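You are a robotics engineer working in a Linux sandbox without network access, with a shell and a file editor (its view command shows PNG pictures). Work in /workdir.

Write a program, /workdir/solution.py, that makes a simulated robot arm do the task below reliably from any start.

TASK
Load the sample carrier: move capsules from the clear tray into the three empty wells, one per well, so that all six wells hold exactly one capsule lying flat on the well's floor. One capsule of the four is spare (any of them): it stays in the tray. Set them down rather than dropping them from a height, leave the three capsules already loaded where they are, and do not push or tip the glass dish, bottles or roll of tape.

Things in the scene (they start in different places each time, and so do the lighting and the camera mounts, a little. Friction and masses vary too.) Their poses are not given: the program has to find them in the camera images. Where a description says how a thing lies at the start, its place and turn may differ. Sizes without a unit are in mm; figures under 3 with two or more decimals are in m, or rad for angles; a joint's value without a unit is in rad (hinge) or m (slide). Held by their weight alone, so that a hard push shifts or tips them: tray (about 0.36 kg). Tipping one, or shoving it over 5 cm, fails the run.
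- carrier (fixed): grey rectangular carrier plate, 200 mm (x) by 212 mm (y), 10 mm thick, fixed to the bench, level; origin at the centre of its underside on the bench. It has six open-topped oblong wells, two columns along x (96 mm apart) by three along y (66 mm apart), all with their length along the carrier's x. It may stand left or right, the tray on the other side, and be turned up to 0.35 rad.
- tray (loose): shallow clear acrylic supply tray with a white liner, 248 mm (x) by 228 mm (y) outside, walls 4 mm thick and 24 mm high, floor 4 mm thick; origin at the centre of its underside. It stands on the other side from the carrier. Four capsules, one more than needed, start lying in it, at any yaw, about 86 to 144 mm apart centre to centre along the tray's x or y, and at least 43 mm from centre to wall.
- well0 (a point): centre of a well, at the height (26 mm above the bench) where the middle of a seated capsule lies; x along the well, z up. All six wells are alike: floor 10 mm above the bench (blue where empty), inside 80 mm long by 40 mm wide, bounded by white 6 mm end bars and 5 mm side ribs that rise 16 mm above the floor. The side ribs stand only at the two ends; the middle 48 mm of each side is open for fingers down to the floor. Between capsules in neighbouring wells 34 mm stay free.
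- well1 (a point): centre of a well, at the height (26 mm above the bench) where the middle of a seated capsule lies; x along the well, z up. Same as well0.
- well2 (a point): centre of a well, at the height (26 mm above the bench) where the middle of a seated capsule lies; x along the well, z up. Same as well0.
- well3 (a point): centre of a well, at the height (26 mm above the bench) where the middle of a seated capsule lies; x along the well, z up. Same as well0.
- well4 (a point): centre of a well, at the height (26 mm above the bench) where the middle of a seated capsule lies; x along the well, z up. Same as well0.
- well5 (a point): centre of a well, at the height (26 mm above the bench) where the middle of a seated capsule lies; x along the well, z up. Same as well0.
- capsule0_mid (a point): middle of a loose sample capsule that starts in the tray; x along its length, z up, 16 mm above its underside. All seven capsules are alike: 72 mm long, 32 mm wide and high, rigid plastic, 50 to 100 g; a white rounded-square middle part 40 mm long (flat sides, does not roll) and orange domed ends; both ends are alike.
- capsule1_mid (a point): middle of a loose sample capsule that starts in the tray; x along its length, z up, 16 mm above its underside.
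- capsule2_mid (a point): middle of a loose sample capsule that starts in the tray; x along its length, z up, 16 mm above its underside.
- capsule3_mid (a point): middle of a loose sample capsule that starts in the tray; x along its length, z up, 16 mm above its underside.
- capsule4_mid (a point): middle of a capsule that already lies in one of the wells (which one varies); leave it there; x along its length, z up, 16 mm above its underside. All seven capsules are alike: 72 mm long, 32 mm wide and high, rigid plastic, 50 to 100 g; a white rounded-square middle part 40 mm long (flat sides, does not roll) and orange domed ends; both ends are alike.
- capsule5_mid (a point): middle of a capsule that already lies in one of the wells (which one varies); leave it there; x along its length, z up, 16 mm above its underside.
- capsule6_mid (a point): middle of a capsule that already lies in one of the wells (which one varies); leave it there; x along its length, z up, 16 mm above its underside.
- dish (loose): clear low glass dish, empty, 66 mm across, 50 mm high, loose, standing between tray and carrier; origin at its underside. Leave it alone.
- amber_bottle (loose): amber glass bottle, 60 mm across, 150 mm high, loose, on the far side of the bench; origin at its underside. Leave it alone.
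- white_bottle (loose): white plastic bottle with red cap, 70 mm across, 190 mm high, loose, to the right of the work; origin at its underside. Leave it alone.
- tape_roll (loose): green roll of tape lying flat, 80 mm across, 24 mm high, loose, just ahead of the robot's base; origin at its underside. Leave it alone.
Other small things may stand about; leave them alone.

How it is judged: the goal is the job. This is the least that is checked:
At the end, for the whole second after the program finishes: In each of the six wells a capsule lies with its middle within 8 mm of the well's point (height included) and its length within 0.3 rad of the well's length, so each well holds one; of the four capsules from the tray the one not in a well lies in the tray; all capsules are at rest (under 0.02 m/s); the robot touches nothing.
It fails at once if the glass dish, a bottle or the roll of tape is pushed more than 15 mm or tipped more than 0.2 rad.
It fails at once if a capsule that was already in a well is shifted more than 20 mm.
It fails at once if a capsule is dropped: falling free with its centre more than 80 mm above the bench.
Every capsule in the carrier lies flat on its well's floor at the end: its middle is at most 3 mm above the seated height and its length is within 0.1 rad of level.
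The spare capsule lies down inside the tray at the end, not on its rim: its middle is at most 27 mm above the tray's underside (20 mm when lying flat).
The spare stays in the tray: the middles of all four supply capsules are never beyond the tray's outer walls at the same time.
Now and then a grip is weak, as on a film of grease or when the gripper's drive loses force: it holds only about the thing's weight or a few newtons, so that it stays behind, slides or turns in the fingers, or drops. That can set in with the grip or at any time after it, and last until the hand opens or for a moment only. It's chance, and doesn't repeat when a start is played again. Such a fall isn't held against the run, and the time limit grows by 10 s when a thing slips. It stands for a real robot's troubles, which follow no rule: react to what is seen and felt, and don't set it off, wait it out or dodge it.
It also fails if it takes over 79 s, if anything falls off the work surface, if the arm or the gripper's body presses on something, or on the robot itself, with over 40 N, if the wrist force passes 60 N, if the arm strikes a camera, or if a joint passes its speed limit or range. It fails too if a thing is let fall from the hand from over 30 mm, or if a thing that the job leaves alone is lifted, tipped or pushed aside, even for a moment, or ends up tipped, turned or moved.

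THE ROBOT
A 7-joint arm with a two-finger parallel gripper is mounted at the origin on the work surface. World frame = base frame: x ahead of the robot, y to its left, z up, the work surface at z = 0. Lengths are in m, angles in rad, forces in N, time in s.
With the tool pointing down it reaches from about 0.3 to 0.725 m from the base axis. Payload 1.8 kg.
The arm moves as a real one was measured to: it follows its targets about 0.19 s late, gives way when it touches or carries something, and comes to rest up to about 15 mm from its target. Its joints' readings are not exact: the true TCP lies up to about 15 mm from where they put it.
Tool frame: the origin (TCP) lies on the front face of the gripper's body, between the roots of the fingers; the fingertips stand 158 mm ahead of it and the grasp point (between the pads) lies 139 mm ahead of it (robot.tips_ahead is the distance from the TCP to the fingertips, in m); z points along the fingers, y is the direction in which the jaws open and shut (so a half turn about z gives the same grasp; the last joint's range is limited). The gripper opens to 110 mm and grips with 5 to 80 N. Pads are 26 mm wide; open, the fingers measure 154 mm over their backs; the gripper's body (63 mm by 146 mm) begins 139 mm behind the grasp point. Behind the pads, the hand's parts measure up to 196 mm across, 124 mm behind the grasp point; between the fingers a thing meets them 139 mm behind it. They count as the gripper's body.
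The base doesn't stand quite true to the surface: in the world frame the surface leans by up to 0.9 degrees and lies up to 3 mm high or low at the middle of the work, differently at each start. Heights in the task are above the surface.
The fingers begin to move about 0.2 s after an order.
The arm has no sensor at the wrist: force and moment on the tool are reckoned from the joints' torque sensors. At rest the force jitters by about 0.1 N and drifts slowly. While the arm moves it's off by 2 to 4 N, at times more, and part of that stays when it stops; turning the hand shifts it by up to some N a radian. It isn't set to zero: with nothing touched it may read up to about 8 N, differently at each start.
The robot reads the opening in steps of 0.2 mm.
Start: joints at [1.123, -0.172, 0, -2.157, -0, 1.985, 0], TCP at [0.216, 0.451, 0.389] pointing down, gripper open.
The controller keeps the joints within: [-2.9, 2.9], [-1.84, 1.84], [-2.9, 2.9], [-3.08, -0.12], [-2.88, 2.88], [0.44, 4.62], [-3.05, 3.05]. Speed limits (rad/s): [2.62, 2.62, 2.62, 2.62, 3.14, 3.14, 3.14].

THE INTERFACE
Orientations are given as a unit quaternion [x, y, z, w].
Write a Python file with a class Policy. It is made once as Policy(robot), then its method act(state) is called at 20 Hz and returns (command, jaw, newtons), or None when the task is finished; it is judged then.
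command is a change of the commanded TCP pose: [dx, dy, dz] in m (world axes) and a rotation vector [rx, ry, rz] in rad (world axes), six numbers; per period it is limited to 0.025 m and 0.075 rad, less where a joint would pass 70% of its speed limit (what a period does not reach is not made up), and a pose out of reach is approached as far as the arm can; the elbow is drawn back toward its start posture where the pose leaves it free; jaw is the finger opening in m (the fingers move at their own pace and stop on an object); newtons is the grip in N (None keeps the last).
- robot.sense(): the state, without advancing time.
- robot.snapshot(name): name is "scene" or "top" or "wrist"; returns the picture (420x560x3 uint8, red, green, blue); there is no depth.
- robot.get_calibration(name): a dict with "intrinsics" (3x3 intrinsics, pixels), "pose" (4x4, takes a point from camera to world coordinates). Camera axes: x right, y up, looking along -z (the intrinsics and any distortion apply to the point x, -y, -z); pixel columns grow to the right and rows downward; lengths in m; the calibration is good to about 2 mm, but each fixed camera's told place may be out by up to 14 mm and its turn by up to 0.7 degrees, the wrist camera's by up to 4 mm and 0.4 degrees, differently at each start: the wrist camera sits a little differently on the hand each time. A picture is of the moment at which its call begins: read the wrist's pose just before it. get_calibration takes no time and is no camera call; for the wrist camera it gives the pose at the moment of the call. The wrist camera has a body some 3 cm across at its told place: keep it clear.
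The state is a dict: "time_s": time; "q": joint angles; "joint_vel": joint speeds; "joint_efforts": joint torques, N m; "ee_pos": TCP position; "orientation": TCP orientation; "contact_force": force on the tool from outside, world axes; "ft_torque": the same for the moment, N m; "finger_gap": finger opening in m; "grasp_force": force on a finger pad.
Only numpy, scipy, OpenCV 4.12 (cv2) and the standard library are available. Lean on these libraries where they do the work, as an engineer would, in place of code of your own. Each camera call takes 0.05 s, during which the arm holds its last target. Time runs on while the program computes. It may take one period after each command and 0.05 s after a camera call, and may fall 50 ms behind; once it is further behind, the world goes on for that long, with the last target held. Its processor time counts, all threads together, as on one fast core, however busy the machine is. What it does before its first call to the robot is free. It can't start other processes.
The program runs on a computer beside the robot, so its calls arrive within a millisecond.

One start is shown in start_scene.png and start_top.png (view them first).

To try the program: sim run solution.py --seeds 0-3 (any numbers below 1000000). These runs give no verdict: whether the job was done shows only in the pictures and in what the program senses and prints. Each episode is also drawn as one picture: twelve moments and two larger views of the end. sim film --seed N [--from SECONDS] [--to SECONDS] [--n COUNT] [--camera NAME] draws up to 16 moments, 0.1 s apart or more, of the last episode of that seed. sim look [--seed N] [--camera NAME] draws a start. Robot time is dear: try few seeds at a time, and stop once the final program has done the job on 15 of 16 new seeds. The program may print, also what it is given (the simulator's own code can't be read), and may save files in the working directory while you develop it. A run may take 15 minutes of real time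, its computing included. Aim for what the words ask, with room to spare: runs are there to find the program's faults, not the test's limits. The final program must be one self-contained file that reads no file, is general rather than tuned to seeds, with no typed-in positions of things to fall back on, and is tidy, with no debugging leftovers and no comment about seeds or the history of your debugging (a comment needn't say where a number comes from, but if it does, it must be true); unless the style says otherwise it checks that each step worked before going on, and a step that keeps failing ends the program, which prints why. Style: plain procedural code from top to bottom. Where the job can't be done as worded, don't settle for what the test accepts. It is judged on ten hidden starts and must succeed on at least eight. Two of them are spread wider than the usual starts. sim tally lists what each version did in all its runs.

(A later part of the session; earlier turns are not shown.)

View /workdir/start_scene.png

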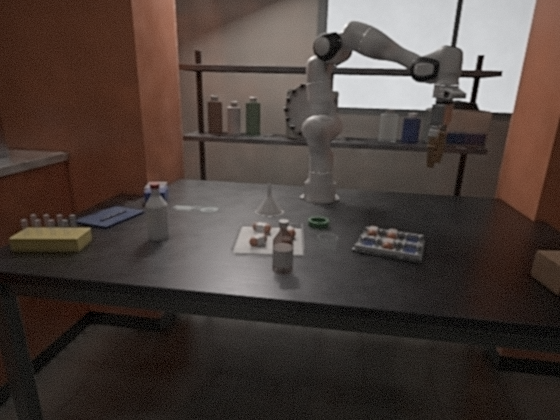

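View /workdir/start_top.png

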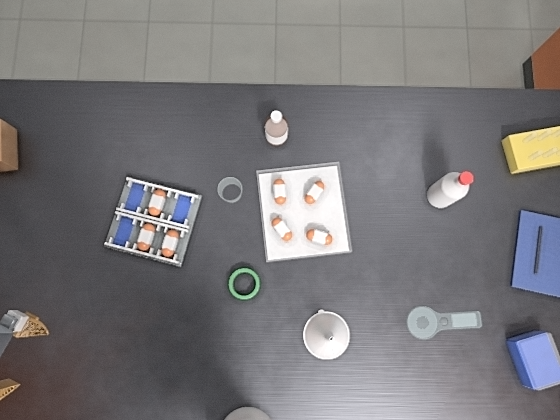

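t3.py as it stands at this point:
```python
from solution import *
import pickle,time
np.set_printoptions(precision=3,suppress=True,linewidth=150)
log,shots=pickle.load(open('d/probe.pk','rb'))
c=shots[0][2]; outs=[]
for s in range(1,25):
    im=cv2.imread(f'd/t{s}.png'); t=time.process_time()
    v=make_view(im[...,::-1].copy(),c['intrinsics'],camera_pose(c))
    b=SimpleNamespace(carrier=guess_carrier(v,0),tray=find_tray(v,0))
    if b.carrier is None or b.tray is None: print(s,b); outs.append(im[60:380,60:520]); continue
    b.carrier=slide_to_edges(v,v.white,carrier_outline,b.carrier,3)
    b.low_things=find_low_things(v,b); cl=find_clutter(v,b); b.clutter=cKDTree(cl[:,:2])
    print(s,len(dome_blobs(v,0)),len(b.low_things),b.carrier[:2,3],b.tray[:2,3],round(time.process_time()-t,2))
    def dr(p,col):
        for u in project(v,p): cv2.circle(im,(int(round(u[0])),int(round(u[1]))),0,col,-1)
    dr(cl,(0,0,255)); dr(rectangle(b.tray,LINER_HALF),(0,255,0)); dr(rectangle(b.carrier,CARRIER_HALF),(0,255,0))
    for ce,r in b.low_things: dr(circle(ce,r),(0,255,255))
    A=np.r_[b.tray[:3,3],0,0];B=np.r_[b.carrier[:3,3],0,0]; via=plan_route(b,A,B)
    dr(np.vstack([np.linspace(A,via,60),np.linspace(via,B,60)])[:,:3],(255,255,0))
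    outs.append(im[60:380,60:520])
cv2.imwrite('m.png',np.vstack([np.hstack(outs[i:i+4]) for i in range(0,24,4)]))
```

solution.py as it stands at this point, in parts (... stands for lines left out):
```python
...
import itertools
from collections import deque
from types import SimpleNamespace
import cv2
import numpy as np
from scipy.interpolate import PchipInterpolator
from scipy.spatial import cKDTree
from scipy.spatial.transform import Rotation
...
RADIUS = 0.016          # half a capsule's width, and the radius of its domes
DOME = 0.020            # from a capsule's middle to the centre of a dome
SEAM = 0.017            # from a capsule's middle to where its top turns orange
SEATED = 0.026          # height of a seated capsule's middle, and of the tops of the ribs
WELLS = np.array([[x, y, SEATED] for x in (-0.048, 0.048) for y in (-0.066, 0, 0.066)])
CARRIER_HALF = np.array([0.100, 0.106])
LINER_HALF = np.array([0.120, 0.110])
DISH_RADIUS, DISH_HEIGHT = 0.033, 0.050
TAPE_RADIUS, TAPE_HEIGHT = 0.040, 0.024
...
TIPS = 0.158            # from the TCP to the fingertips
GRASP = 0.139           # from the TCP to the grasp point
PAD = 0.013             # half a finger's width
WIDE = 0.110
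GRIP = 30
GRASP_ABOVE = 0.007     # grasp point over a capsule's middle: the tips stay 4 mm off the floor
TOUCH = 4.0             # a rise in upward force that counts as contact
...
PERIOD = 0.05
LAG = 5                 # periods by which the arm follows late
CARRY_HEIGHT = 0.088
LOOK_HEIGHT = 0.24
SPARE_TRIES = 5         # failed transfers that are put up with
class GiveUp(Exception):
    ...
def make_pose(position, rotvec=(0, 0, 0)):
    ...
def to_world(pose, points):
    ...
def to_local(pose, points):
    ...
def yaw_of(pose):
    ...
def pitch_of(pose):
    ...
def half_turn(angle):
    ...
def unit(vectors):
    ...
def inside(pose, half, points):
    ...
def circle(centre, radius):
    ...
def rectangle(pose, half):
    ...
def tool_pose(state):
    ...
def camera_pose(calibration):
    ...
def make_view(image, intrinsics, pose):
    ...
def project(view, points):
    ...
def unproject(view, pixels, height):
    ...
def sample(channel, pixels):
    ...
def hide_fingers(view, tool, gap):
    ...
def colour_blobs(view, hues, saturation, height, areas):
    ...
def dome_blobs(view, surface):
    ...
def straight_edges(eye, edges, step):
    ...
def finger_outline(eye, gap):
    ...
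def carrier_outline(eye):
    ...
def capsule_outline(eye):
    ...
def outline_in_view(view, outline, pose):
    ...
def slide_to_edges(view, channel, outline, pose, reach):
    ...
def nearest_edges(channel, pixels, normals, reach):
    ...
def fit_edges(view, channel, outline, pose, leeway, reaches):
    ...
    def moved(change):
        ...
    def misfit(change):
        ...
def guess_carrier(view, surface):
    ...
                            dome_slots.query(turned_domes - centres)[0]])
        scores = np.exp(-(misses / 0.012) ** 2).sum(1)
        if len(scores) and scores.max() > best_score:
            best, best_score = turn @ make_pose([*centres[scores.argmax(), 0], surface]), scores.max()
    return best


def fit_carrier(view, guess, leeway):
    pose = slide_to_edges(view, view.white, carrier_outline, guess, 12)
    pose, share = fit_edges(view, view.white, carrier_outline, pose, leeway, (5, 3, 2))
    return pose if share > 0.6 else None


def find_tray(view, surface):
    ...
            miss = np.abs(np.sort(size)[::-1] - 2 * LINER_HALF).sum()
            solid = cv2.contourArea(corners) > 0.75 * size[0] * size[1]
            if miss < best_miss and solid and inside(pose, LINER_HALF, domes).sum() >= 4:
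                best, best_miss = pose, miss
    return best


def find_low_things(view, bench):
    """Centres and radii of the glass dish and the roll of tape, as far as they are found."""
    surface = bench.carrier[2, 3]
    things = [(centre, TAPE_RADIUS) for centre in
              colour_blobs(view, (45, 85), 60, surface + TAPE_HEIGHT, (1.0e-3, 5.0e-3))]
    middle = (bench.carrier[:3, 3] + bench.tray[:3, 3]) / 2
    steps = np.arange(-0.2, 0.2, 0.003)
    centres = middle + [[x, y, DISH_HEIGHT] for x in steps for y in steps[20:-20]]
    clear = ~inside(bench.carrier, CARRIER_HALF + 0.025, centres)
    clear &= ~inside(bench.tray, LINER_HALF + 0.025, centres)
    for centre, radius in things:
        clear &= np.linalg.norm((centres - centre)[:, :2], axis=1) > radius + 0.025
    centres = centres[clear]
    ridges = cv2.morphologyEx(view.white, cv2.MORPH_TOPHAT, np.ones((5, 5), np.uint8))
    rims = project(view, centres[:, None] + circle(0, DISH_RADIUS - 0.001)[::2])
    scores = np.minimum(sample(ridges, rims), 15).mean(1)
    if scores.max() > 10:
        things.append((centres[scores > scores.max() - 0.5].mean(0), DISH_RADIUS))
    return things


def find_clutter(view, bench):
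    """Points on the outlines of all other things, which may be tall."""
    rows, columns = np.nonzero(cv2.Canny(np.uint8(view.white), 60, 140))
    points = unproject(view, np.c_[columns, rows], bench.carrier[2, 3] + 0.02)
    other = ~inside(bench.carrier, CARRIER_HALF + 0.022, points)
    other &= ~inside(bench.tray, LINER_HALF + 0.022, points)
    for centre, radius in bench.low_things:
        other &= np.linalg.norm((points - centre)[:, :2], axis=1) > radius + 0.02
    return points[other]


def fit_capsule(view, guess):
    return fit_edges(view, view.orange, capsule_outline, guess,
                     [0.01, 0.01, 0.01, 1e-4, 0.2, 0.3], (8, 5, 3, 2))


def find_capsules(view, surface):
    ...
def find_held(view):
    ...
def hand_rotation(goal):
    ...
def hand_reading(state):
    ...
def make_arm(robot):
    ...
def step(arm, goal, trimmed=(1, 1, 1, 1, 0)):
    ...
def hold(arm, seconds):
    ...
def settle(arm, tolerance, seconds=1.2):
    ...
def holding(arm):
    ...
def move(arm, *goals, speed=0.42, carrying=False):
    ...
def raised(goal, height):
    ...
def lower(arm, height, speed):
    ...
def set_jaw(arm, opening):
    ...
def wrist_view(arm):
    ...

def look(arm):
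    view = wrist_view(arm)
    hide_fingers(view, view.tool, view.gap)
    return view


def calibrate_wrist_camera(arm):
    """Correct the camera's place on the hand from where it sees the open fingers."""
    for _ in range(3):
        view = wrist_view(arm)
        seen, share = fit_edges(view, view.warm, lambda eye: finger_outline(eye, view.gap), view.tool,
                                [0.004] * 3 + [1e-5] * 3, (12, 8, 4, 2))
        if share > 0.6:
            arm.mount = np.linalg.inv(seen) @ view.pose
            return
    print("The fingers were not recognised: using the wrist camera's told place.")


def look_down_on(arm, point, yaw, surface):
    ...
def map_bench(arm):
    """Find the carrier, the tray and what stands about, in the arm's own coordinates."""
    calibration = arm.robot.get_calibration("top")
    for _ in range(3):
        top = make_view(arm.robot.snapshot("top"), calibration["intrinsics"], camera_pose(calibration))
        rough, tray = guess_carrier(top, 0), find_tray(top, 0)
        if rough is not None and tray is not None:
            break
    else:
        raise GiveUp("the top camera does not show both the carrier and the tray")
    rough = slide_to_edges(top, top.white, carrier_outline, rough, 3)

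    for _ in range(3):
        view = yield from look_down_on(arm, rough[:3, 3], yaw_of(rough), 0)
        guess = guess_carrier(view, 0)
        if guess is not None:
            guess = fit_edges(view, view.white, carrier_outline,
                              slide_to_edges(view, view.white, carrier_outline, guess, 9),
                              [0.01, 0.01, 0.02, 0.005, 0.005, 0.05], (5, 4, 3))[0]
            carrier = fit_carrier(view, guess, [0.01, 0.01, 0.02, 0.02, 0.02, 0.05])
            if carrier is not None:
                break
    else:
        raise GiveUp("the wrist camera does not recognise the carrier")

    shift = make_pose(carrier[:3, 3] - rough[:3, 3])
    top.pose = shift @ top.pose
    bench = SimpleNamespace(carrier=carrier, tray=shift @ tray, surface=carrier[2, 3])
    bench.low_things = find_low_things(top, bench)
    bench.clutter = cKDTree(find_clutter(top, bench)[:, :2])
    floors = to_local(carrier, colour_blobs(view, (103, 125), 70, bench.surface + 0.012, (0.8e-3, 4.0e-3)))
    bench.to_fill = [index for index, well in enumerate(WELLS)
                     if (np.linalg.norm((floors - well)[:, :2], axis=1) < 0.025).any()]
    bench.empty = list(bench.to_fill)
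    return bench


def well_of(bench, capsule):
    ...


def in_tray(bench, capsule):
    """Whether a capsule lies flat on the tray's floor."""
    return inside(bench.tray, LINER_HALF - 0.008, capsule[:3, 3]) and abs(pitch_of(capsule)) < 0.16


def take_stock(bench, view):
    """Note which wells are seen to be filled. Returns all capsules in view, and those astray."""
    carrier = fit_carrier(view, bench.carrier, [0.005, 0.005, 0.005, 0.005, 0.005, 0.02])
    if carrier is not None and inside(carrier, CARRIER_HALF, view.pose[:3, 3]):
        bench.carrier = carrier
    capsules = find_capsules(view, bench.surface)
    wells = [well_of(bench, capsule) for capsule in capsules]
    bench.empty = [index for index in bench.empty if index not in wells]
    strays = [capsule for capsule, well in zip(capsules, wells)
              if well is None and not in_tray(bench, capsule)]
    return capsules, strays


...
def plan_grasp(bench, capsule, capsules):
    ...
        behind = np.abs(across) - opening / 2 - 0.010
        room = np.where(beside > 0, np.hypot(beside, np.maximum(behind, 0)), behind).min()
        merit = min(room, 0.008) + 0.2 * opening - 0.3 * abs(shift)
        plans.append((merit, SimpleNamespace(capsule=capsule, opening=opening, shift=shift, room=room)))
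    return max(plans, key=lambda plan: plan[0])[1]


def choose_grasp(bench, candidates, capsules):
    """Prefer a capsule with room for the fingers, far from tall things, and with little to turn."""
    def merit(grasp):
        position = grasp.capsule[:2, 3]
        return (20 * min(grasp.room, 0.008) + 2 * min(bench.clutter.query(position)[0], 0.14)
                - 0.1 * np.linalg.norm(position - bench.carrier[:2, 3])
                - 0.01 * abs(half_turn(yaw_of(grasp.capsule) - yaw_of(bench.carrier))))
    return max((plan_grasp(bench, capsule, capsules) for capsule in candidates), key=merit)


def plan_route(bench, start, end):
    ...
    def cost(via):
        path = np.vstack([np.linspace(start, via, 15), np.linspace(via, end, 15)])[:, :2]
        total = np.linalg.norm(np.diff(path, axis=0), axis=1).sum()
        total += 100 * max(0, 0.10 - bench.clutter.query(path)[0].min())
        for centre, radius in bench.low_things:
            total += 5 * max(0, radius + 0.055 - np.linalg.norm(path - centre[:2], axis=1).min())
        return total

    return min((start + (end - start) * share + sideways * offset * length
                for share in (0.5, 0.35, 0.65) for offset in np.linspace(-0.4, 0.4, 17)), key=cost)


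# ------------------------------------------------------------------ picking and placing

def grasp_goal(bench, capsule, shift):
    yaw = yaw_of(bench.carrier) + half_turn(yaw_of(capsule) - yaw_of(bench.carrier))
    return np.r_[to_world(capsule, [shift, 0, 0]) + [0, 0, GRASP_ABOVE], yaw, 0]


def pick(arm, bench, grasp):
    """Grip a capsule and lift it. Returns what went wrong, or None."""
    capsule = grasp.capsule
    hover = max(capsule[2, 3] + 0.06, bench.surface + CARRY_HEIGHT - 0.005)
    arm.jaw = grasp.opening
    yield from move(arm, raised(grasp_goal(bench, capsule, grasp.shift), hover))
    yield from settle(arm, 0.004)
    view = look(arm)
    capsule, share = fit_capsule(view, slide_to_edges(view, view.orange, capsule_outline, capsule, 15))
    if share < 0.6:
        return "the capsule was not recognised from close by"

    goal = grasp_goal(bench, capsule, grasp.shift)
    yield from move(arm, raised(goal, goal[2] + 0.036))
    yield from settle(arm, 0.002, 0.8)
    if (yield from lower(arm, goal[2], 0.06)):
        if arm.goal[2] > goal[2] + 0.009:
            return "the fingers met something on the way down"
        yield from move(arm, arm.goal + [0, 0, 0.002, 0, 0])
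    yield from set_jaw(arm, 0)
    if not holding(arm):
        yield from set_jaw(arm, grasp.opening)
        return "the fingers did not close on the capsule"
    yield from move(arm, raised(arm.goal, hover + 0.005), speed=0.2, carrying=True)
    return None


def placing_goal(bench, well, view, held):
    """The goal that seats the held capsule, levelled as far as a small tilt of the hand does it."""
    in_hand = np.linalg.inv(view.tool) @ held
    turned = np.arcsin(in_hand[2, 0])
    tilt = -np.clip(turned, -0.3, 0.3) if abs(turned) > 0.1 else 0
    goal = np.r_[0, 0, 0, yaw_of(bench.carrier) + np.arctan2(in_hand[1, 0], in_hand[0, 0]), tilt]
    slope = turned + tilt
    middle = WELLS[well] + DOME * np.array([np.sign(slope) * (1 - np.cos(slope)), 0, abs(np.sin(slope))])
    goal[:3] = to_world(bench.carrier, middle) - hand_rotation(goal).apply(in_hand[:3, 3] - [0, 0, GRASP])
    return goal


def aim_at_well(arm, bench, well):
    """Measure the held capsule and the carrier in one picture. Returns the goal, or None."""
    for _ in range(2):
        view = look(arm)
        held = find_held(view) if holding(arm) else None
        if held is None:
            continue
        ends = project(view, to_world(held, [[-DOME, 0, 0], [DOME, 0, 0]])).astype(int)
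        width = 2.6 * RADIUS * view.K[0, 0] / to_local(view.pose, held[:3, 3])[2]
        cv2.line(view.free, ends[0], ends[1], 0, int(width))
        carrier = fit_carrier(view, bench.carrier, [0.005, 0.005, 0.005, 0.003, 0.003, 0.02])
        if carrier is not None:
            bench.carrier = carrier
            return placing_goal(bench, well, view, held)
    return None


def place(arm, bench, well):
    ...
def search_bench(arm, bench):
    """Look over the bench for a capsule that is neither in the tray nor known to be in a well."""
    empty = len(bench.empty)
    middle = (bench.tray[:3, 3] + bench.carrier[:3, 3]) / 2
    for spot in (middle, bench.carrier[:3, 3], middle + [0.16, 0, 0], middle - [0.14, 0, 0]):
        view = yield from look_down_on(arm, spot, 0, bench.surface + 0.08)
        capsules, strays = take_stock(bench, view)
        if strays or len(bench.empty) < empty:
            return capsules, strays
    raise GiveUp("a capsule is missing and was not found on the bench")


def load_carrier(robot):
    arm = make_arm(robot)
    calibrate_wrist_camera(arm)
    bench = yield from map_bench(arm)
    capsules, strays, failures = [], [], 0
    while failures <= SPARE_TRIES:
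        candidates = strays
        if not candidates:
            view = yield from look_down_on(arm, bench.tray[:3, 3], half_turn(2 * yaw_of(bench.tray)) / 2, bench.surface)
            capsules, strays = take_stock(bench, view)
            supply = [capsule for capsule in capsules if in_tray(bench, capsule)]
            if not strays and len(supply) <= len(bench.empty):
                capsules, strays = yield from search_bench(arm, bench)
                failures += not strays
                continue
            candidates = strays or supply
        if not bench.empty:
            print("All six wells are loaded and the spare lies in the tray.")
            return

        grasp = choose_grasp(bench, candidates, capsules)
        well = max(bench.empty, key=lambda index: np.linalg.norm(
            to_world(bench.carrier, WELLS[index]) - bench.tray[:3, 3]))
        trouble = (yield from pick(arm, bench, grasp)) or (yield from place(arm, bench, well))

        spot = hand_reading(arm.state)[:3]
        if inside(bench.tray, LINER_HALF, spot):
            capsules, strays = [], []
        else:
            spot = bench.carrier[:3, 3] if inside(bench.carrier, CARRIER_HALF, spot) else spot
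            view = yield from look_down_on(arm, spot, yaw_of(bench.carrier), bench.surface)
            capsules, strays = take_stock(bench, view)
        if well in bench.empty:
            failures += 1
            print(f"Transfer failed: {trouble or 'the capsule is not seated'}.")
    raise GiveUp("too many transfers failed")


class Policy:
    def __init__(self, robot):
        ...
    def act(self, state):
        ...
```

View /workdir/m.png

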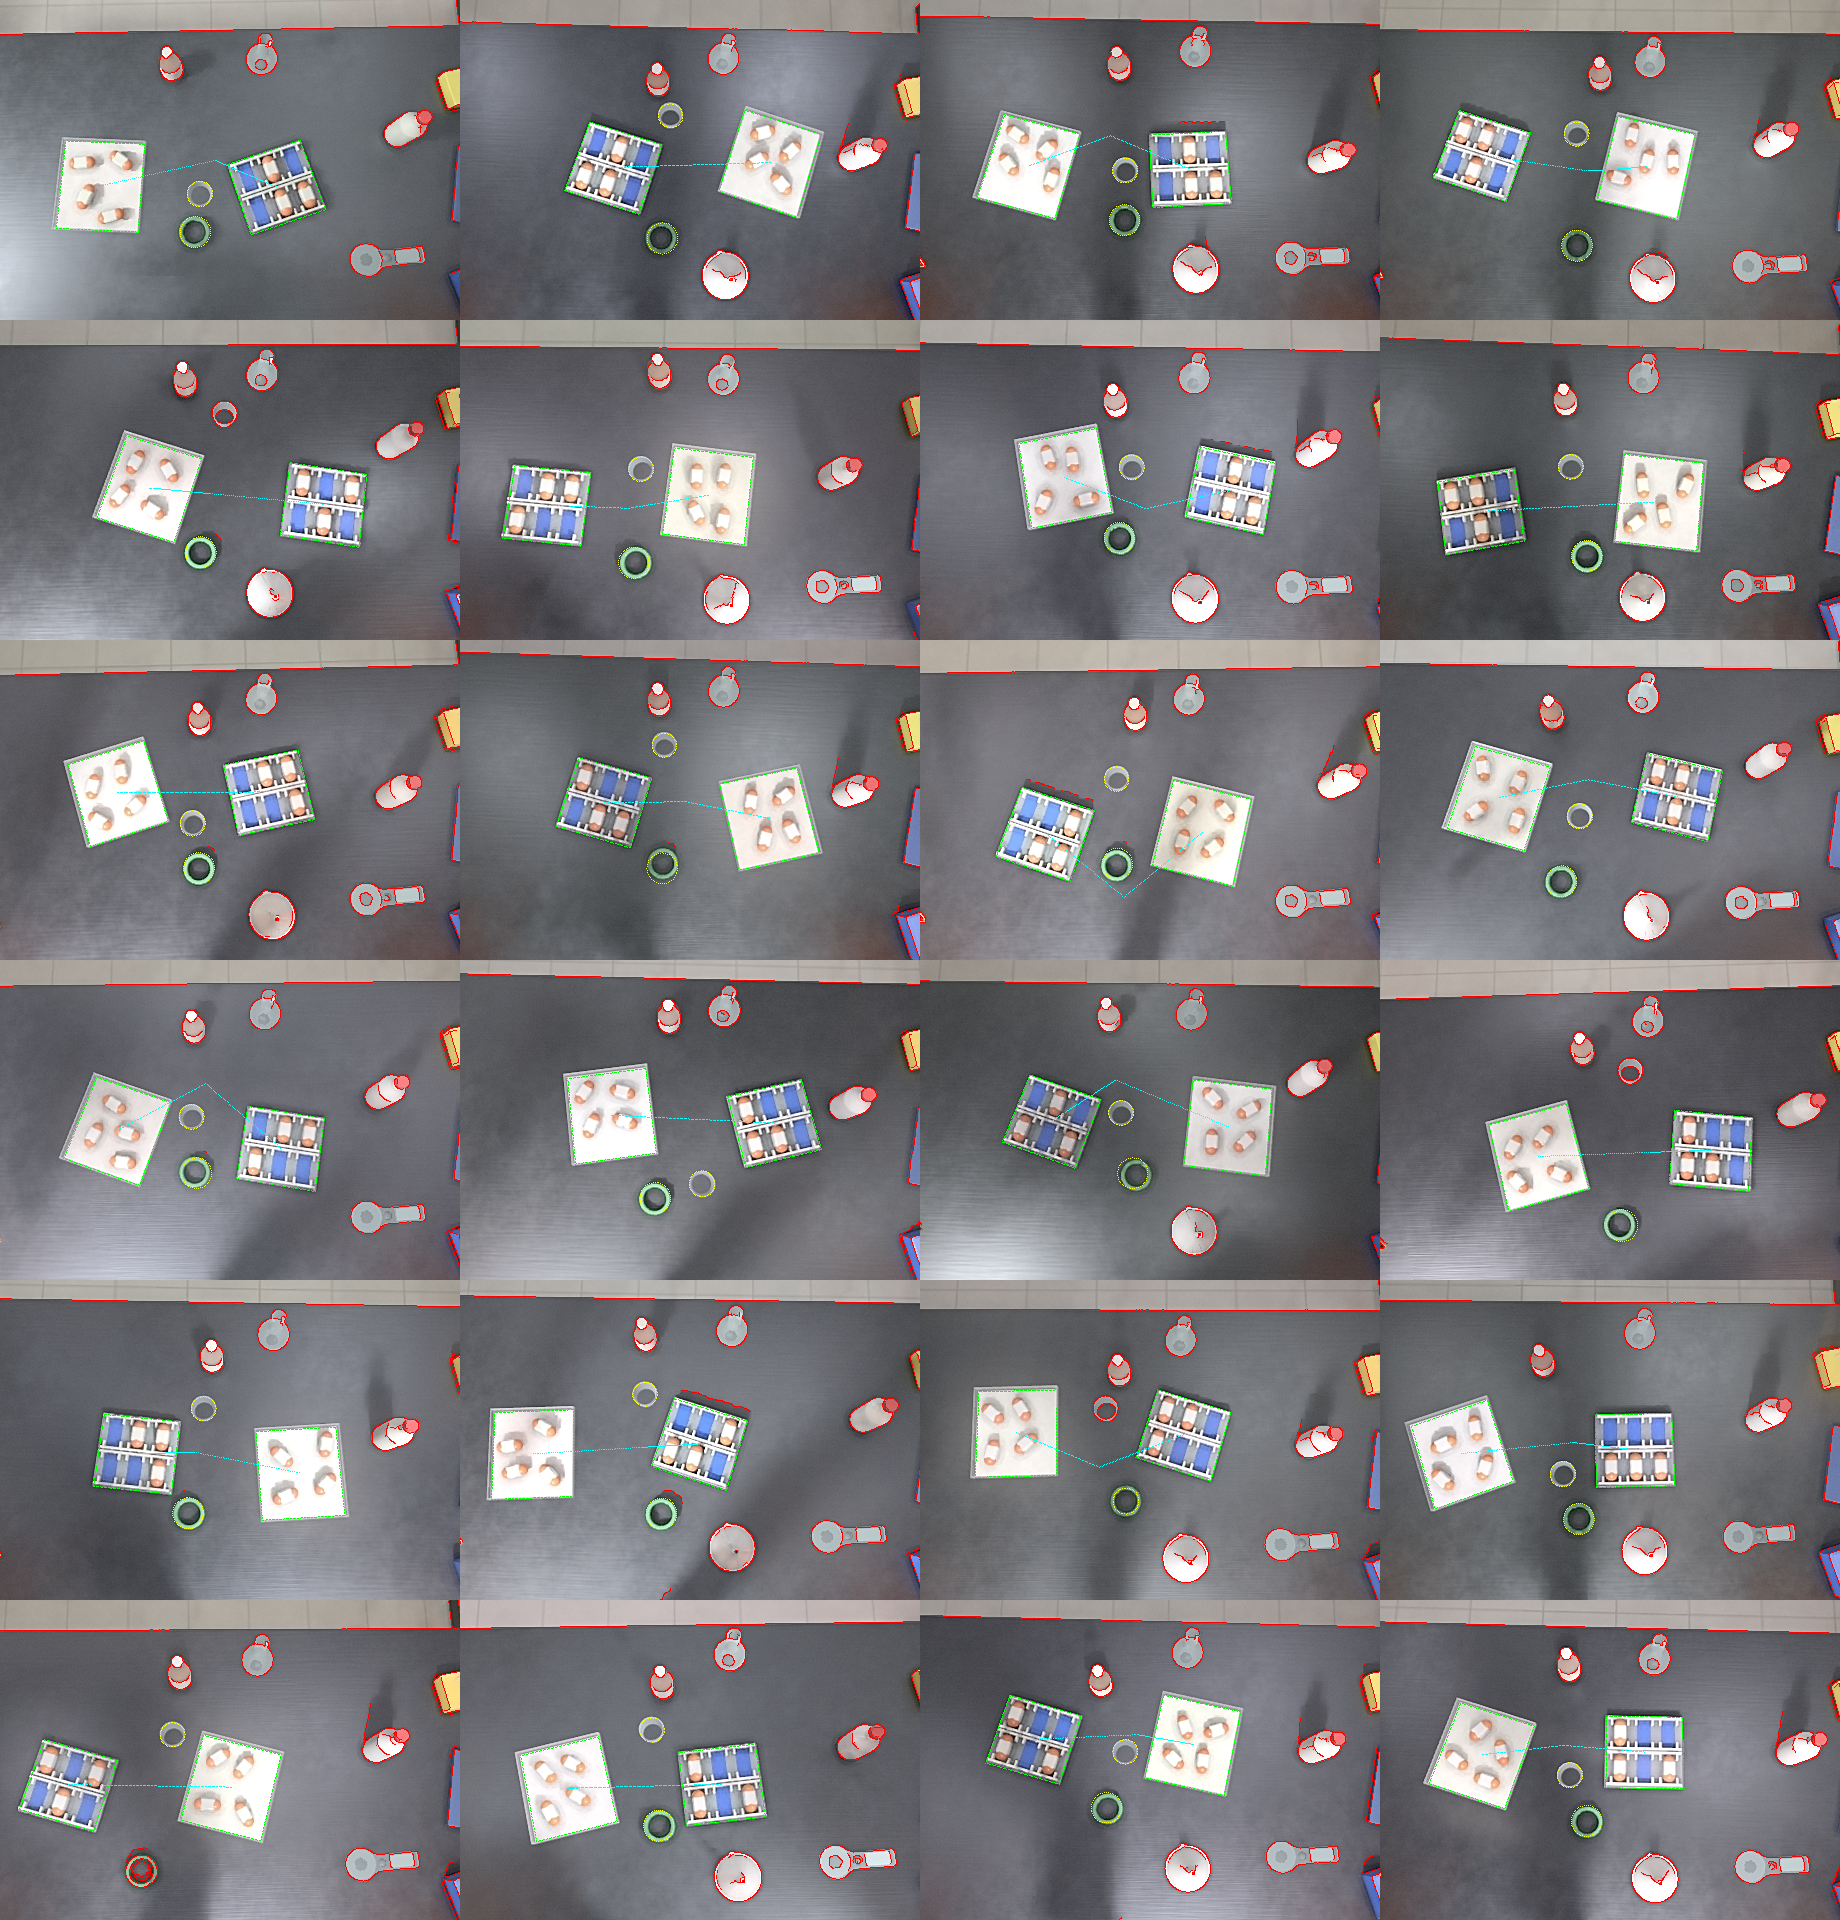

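```bash
cd /workdir; python3 - <<'E'
s=open('solution.py').read()
a=s.index('def find_low_things'); b=s.index('def fit_capsule')
s=s[:a]+'''def find_ring(view, bench, evidence, radius, height):
    """The centre of the most complete ring of `evidence` between tray and carrier, or None."""
    middle = (bench.carrier[:3, 3] + bench.tray[:3, 3]) / 2 + [0, 0, height]
    size = radius * view.K[0, 0] / to_local(view.pose, middle)[2]
    ring = np.float32(np.abs(np.hypot(*np.mgrid[-24:25, -24:25]) - size) < 0.6)
    scores = cv2.filter2D(np.clip(evidence, 0, 15), -1, ring / ring.sum())
    rows, columns = np.nonzero((scores > 10) & (scores >= cv2.dilate(scores, np.ones((9, 9), np.uint8))))
    centres = unproject(view, np.c_[columns, rows], middle[2])
    likely = (np.abs(centres - middle)[:, :2] < [0.3, 0.2]).all(1)
    likely &= unclaimed(bench, centres, 0.02)
    return centres[likely][scores[rows, columns][likely].argmax()] if likely.any() else None


def unclaimed(bench, points, margin):
    """Which points are clear of the things found so far."""
    clear = ~inside(bench.carrier, CARRIER_HALF + margin, points)
    clear &= ~inside(bench.tray, LINER_HALF + margin, points)
    for centre, radius in bench.low_things:
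        clear &= np.linalg.norm((points - centre)[:, :2], axis=1) > radius + margin
    return clear


def map_obstacles(view, bench):
    """Note the tape and the dish, which are low, and the outlines of other things, which may be tall."""
    ridges = cv2.morphologyEx(view.white, cv2.MORPH_TOPHAT, np.ones((5, 5), np.uint8))
    bench.low_things = []
    for evidence, ring, radius, height in ((-view.orange / 2, TAPE_RADIUS - 0.006, TAPE_RADIUS, TAPE_HEIGHT),
                                           (ridges, DISH_RADIUS - 0.001, DISH_RADIUS, DISH_HEIGHT)):
        centre = find_ring(view, bench, evidence, ring, height)
        if centre is not None:
            bench.low_things.append((centre, radius))

    value = np.ascontiguousarray(view.hsv[..., 2])
    bright = cv2.dilate(cv2.subtract(value, cv2.medianBlur(value, 61)), np.ones((5, 5), np.uint8)) > 35
    rows, columns = np.nonzero(bright & (cv2.Canny(value, 60, 140) > 0))
    points = unproject(view, np.c_[columns, rows], bench.carrier[2, 3] + 0.02)
    bench.clutter = cKDTree(points[unclaimed(bench, points, 0.022), :2])


'''+s[b:]
s=s.replace('''    bench.low_things = find_low_things(top, bench)
    bench.clutter = cKDTree(find_clutter(top, bench)[:, :2])
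''','''    map_obstacles(top, bench)
''')
s=s.replace('''        for centre, radius in bench.low_things:
            total +=''','''        total += 100 * max(0, 0.33 - np.linalg.norm(via[:2]))
        for centre, radius in bench.low_things:
            total +=''')
open('solution.py','w').write(s)
t=open('t3.py').read().replace("b.low_things=find_low_things(v,b); cl=find_clutter(v,b); b.clutter=cKDTree(cl[:,:2])","map_obstacles(v,b); cl=np.c_[b.clutter.data,np.full(b.clutter.n,.02)]")
open('t3.py','w').write(t)
E
python3 t3.py | awk '{print $1,$3,$NF}' | xargs
cat > tail.py <<'E'

# ---- instrumentation
import pickle, time as _t, os as _os
np.set_printoptions(precision=4,suppress=True,linewidth=170)
_D=dict(shots=[],log=[],ev=[]); _A=[]
def _now(): return _A[0].state['time_s'] if _A else 0
def _p(*a): _D['ev'].append(f'{_now():5.1f} '+' '.join(str(x) for x in a))
def _ps(P): return None if P is None else np.r_[P[:3,3]*1000,half_turn(yaw_of(P))*100,pitch_of(P)*100].round(1)
def _wrap(name,show):
    f=globals()[name]
    def g(*a,**k):
        r=f(*a,**k); show(r,*a,**k); return r
    globals()[name]=g
def _wrapg(name,show):
    f=globals()[name]
    def g(*a,**k):
        t=_now(); r=yield from f(*a,**k); show(r,t,*a,**k); return r
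    globals()[name]=g
_wrap('make_arm',lambda r,*a:_A.append(r))
_wrap('make_view',lambda r,im,K,P:_D['shots'].append(dict(im=im,K=K,pose=P,st=_A[0].state)))
_wrap('calibrate_wrist_camera',lambda r,arm:_p('mount',arm.mount[:3,3]*1000))
_wrap('fit_carrier',lambda r,*a:_p('carrier',_ps(r),'#',len(_D['shots'])-1))
_wrap('find_held',lambda r,v:_p('held',None if r is None else _ps(np.diag([1,-1,-1,1.])@np.linalg.inv(v.tool)@r),'gap',v.gap,'#',len(_D['shots'])-1))
_wrap('take_stock',lambda r,b,v:_p('stock #',len(_D['shots'])-1,'empty',b.empty,'strays',len(r[1]),*['\n        '+str(well_of(b,c))+' '+str(_ps(c) if well_of(b,c) is None else _ps(make_pose(-WELLS[well_of(b,c)])@np.linalg.inv(b.carrier)@c)) for c in r[0]]))
_wrap('grasp_goal',lambda r,b,c,s:_p('grasp_goal',_ps(c),s))
_wrap('placing_goal',lambda r,*a:_p('place_goal',(r*1000).round(1)))
_wrap('choose_grasp',lambda r,*a:_p('choose',r.opening,r.shift,round(r.room,3)))
_wrapg('settle',lambda r,t,arm,*a:_p('settle',a,round(_now()-t,2),((hand_reading(arm.state)-arm.goal)*1000).round(1),'trim',(arm.trim*1000).round(1)))
_wrapg('lower',lambda r,t,arm,h,s:_p('lower',r,round(_now()-t,2),'want',round(h*1000,1),(hand_reading(arm.state)*1000).round(1),'goal',(arm.goal*1000).round(1)))
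_wrapg('set_jaw',lambda r,t,arm,o:_p('jaw',o,round(_now()-t,2),arm.state['finger_gap'],arm.state['grasp_force']))
_wrapg('pick',lambda r,*a:_p('PICK',r))
_wrapg('place',lambda r,*a:_p('PLACE',r))
_P=Policy
class Policy(_P):
    def act(s,st):
        r=_P.act(s,st)
        _D['log'].append((st,_A[0].goal.copy(),_A[0].trim.copy()))
        if r is None or (st['time_s']>76 and not _D.get('saved')):
            _D['saved']=1
            tag=str(int(_D['shots'][1]['K'][0,0]*1e3)%1000)+'_%d'%(int(_D['shots'][1]['pose'][0,3]*1e6)%10000)
            pickle.dump(_D,open(f'd/run_{tag}.pk','wb')); open(f'd/run_{tag}.txt','w').write('\n'.join(_D['ev'])+'\n'); print('log',tag)
        return r
E
cat solution.py tail.py > dbg.py; time sim run dbg.py --seeds 1; cat $(ls -t d/run*.txt | head -1)
```

```text
1 2 0.23 2 2 0.61 3 2 0.39 4 2 0.21 5 2 0.28 6 2 0.29 7 2 0.2 8 2 0.28 9 2 0.26 10 2 0.26 11 2 0.35 12 2 0.2 13 2 0.39 14 2 0.23 15 2 0.22 16 2 0.56 17 2 0.18 18 2 0.23 19 2 0.23 20 2 0.3 21 2 0.29 22 2 0.36 23 2 0.29 24 2 0.13
seed 1: ran (56.53 s, 0.43 s of it while the program computed)
  peaks (forces smoothed over 0.04 s; joint_speed as a share of its limit): {'wrist_N': 9.12, 'joint_speed': 0.45}
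  printed:
    All six wells are loaded and the spare lies in the tray.
    log 988_2737
seed 1 drawn, picture: /workdir/pics/film_2_1.png
1 run
  0.0 mount [ 81.0998  23.3396 -62.1072]
  3.1 settle (0.008,) 0.2 [-5.7  1.4 -3.  -0.8  5.9] trim [ 3.4 -1.3 -2.4  2.   0. ]
  3.1 carrier [ 488.6 -228.2   10.    29.8    0.6] # 2
  5.4 settle (0.008,) 0.2 [ 2.  -6.4 -2.6  2.9 -8.3] trim [  4.2   1.   -1.2 -23.4   0. ]
  5.4 carrier None # 3
  5.4 stock # 3 empty [2, 3, 5] strays 0 
        None [572.8 198.4  17.   93.3  -0. ] 
        None [474.7 294.9  14.2 -44.3   1.2] 
        None [ 419.1  225.    15.  -132.5    0.8] 
        None [ 570.   306.9   17.6 -150.4    0.5]
  5.4 choose 0.056 0 0.009
  5.4 grasp_goal [572.8 198.4  17.   93.3  -0. ] 0
  7.9 settle (0.004,) 1.2 [ 3.7 -1.1  0.9  6.5 -3. ] trim [-0.1 -2.1 -3.4 14.   0. ]
  7.9 grasp_goal [568.  199.2  18.3  93.6   2.8] 0
  9.1 settle (0.002, 0.8) 0.8 [-0.5 -1.1 -1.2  4.1  5.7] trim [  3.5   2.6  -0.1 -13.9   0. ]
 10.2 lower False 1.05 want 25.3 [569.4 199.6  29.6 935.1   8.7] goal [568.  199.2  25.3 935.7   0. ]
 10.5 jaw 0 0.35 0.030408 30.245162165156216
 11.3 PICK None
 14.3 settle (0.004,) 0.85 [  2.9   2.2   0.3   5.8 -11. ] trim [ 0.7 -0.1 -0.2 -4.8  0. ]
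 14.3 held [   1.5    0.9 -144.8   -0.5   -3.7] gap 0.030408 # 5
 14.3 carrier [ 488.8 -223.5    6.1   30.2    0.6] # 5
 14.3 place_goal [ 553.2 -273.3   39.   306.7    0. ]
 15.8 settle (0.0012,) 1.1 [ 0.2  0.2  1.  -1.5  0.2] trim [ 4.1 -6.  -0.4  5.6  0. ]
 15.8 held [   1.7    0.7 -143.5   -0.6   -2.8] gap 0.030408 # 6
 15.8 carrier [ 489.1 -223.5    6.6   30.1    0.7] # 6
 15.8 place_goal [ 553.1 -273.2   38.   307.     0. ]
 16.4 settle (0.001, 0.8) 0.4 [-0.2 -0.1  0.3  2.9  3.7] trim [ 4.  -6.  -2.2  4.5  0. ]
 17.3 lower True 0.85 want 31.0 [ 555.2 -274.6   36.7  312.4    2.4] goal [ 553.1 -273.2   36.5  307.     0. ]
 17.7 jaw 0.046 0.45 0.045793 1.4408616721630096
 17.7 PLACE None
 19.8 settle (0.008,) 0.55 [-6.5  4.1 -2.6 -1.   0.4] trim [-4.5 -1.5 -2.3 16.1  0. ]
 19.8 carrier [ 487.3 -229.5   10.3   29.9    0.4] # 7
 19.8 stock # 7 empty [2, 5] strays 0 
        3 [ 1.6 -2.5 -6.5  2.5  1.6] 
        0 [-0.7 -0.1 -8.9 -0.3  2.3] 
        1 [-0.2  0.8 -5.6  0.1 -0.2] 
        4 [ 0.3  0.5 -5.7  0.3  2.3]
 22.1 settle (0.008,) 0.35 [-6.2 -3.8 -1.5 -7.4  8.2] trim [  5.2   0.2  -1.4 -17.9   0. ]
 22.1 carrier None # 8
 22.1 stock # 8 empty [2, 5] strays 0 
        None [474.5 293.7  13.7 -44.6   1. ] 
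        None [ 418.6  224.1   13.4 -133.7    2. ] 
        None [ 569.8  306.    16.9 -150.3    0.6]
 22.1 choose 0.056 0 0.023
 22.1 grasp_goal [474.5 293.7  13.7 -44.6   1. ] 0
 24.2 settle (0.004,) 1.2 [ 4.5  0.3  0.  -1.2 -3.9] trim [-6.8 -1.8  3.5 -8.1  0. ]
 24.2 grasp_goal [472.  297.   20.4 -43.3   0.2] 0
 25.4 settle (0.002, 0.8) 0.8 [-1.6 -1.8  1.1 -3.2 -5.2] trim [ 4.3  7.3 -3.2 -2.   0. ]
 26.3 lower True 0.85 want 27.4 [ 474.1  298.9   29.8 -434.4   -3.1] goal [ 472.   297.    30.  -432.6    0. ]
 26.7 jaw 0 0.35 0.030408 30.119583872146904
 27.5 PICK None
 30.7 settle (0.004,) 0.75 [-3.   1.9  2.9  8.9  6. ] trim [ 0.7 -3.6 -1.7 11.8  0. ]
 30.7 held [  -0.6    0.3 -143.2   -0.8    0.3] gap 0.030408 # 10
 30.7 carrier [ 489.2 -224.9    8.9   30.4    0.3] # 10
 30.7 place_goal [ 424.3 -176.1   38.6  311.6    0. ]
 32.3 settle (0.0012,) 1.2 [ 0.6 -0.3 -2.4  4.2 17.8] trim [  2.9   1.6   4.3 -20.8   0. ]
 32.3 held [  -0.5    0.3 -142.9   -0.7    0.2] gap 0.030408 # 11
 32.3 carrier [ 489.5 -224.1    8.6   30.4    0.3] # 11
 32.3 place_goal [ 424.5 -175.3   38.   310.9    0. ]
 33.4 settle (0.001, 0.8) 0.8 [-0.7  0.3  0.5 -1.6 16.1] trim [  2.    1.6  -3.4 -20.6   0. ]
 34.2 lower True 0.85 want 31.0 [ 425.4 -175.6   36.4  307.9   13. ] goal [ 424.5 -175.3   36.1  310.9    0. ]
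 34.7 jaw 0.046 0.45 0.045793 0.3578705352265388
 34.7 PLACE None
 36.5 settle (0.008,) 0.35 [ -6.2   3.   -7.6  -3.3 -12.1] trim [-1.2 -1.2 -3.2 13.   0. ]
 36.5 carrier [ 487.7 -229.2   10.6   29.9    0.2] # 12
 36.5 stock # 12 empty [5] strays 0 
        0 [-0.4  0.3 -6.2  0.1  2.4] 
        2 [ 1.  -0.6 -5.2  0.3  1.7] 
        3 [ 1.5 -2.2 -5.3  2.6  2.5] 
        1 [ 0.   0.7 -4.5 -0.  -0.9] 
        4 [ 0.3  0.7 -5.8  0.6  3.2]
 38.7 settle (0.008,) 0.2 [-6.2 -2.7 -0.9 -1.6  2.8] trim [  2.9  -0.8  -1.6 -19.7   0. ]
 38.7 carrier None # 13
 38.7 stock # 13 empty [5] strays 0 
        None [ 419.1  224.2   14.8 -133.3    1.4] 
        None [ 570.1  305.9   17.2 -150.1    0.2]
 38.7 choose 0.042 0 0.008
 38.7 grasp_goal [ 419.1  224.2   14.8 -133.3    1.4] 0
 41.0 settle (0.004,) 0.05 [ -0.2   0.2   3.8 -67.5  -5.4] trim [  1.7  -0.7  -1.1 -10.8   0. ]
 41.0 grasp_goal [ 421.1  223.7   20.3 -132.8    0.8] 0
 41.7 settle (0.002, 0.8) 0.35 [-1.5 -1.  -0.7  2.7 -4.7] trim [ 1.6 -0.8 -2.6 22.6  0. ]
 42.6 lower True 0.9 want 27.3 [ 421.5  223.4   29.6 1820.3   -6.2] goal [ 421.1  223.7   29.5 1813.3    0. ]
 43.1 jaw 0 0.35 0.030408 30.091977627016604
 43.9 PICK None
 46.7 settle (0.004,) 0.9 [ -2.    2.7   0.1 -13.   -5.2] trim [-8.2 -0.3  4.3 -9.9  0. ]
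 46.7 held [   2.7    1.4 -149.    -4.    -6.8] gap 0.030227 # 15
 46.7 carrier [ 489.3 -223.1    8.5   30.4    0.2] # 15
 46.7 place_goal [ 513.1 -147.8   45.2  343.6    0. ]
 48.3 settle (0.0012,) 1.2 [ 1.4 -0.1 -0.5  3.   2.9] trim [ 6.4 -5.4 -1.5 12.1  0. ]
 48.3 held [   3.3    0.5 -145.2   -1.    -3.2] gap 0.030227 # 16
 48.3 carrier [ 489.4 -223.     8.4   30.4    0.2] # 16
 48.3 place_goal [ 512.4 -146.9   40.6  314.4    0. ]
 49.4 settle (0.001, 0.8) 0.8 [ 2.5  0.  -1.3 -1.3  6.5] trim [  0.5  -2.4  -1.2 -13.4   0. ]
 50.3 lower True 0.9 want 33.6 [ 511.2 -146.5   38.1  310.7    3.2] goal [ 512.4 -146.9   38.1  314.4    0. ]
 50.8 jaw 0.046 0.5 0.045974 0.0
 50.8 PLACE None
 52.7 settle (0.008,) 0.3 [-4.1 -5.3 -6.1 -6.6 -4.6] trim [-7.2  2.1 -1.9 18.7  0. ]
 52.7 carrier [ 487.6 -229.     9.8   29.9    0.1] # 17
 52.7 stock # 17 empty [] strays 0 
        0 [-0.3  0.1 -5.5  0.   1.3] 
        2 [ 1.  -0.8 -4.3  0.4  0.1] 
        3 [ 1.5 -2.5 -5.6  3.   2.9] 
        1 [ 0.1  0.4 -3.6  0.3 -0.7] 
        5 [-0.5  0.5 -6.3  0.6  1.9] 
        4 [ 0.4  0.6 -5.2  0.6  3.9]
 55.2 settle (0.008,) 0.5 [-3.  -0.9 -1.  -9.1  4.7] trim [  5.8   1.4  -0.5 -14.8   0. ]
 55.2 carrier None # 18
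 55.2 stock # 18 empty [] strays 0 
        None [ 570.3  306.6   16.3 -151.1   -0.1]

real	2m9.574s
user	0m0.052s
sys	0m0.014s
```

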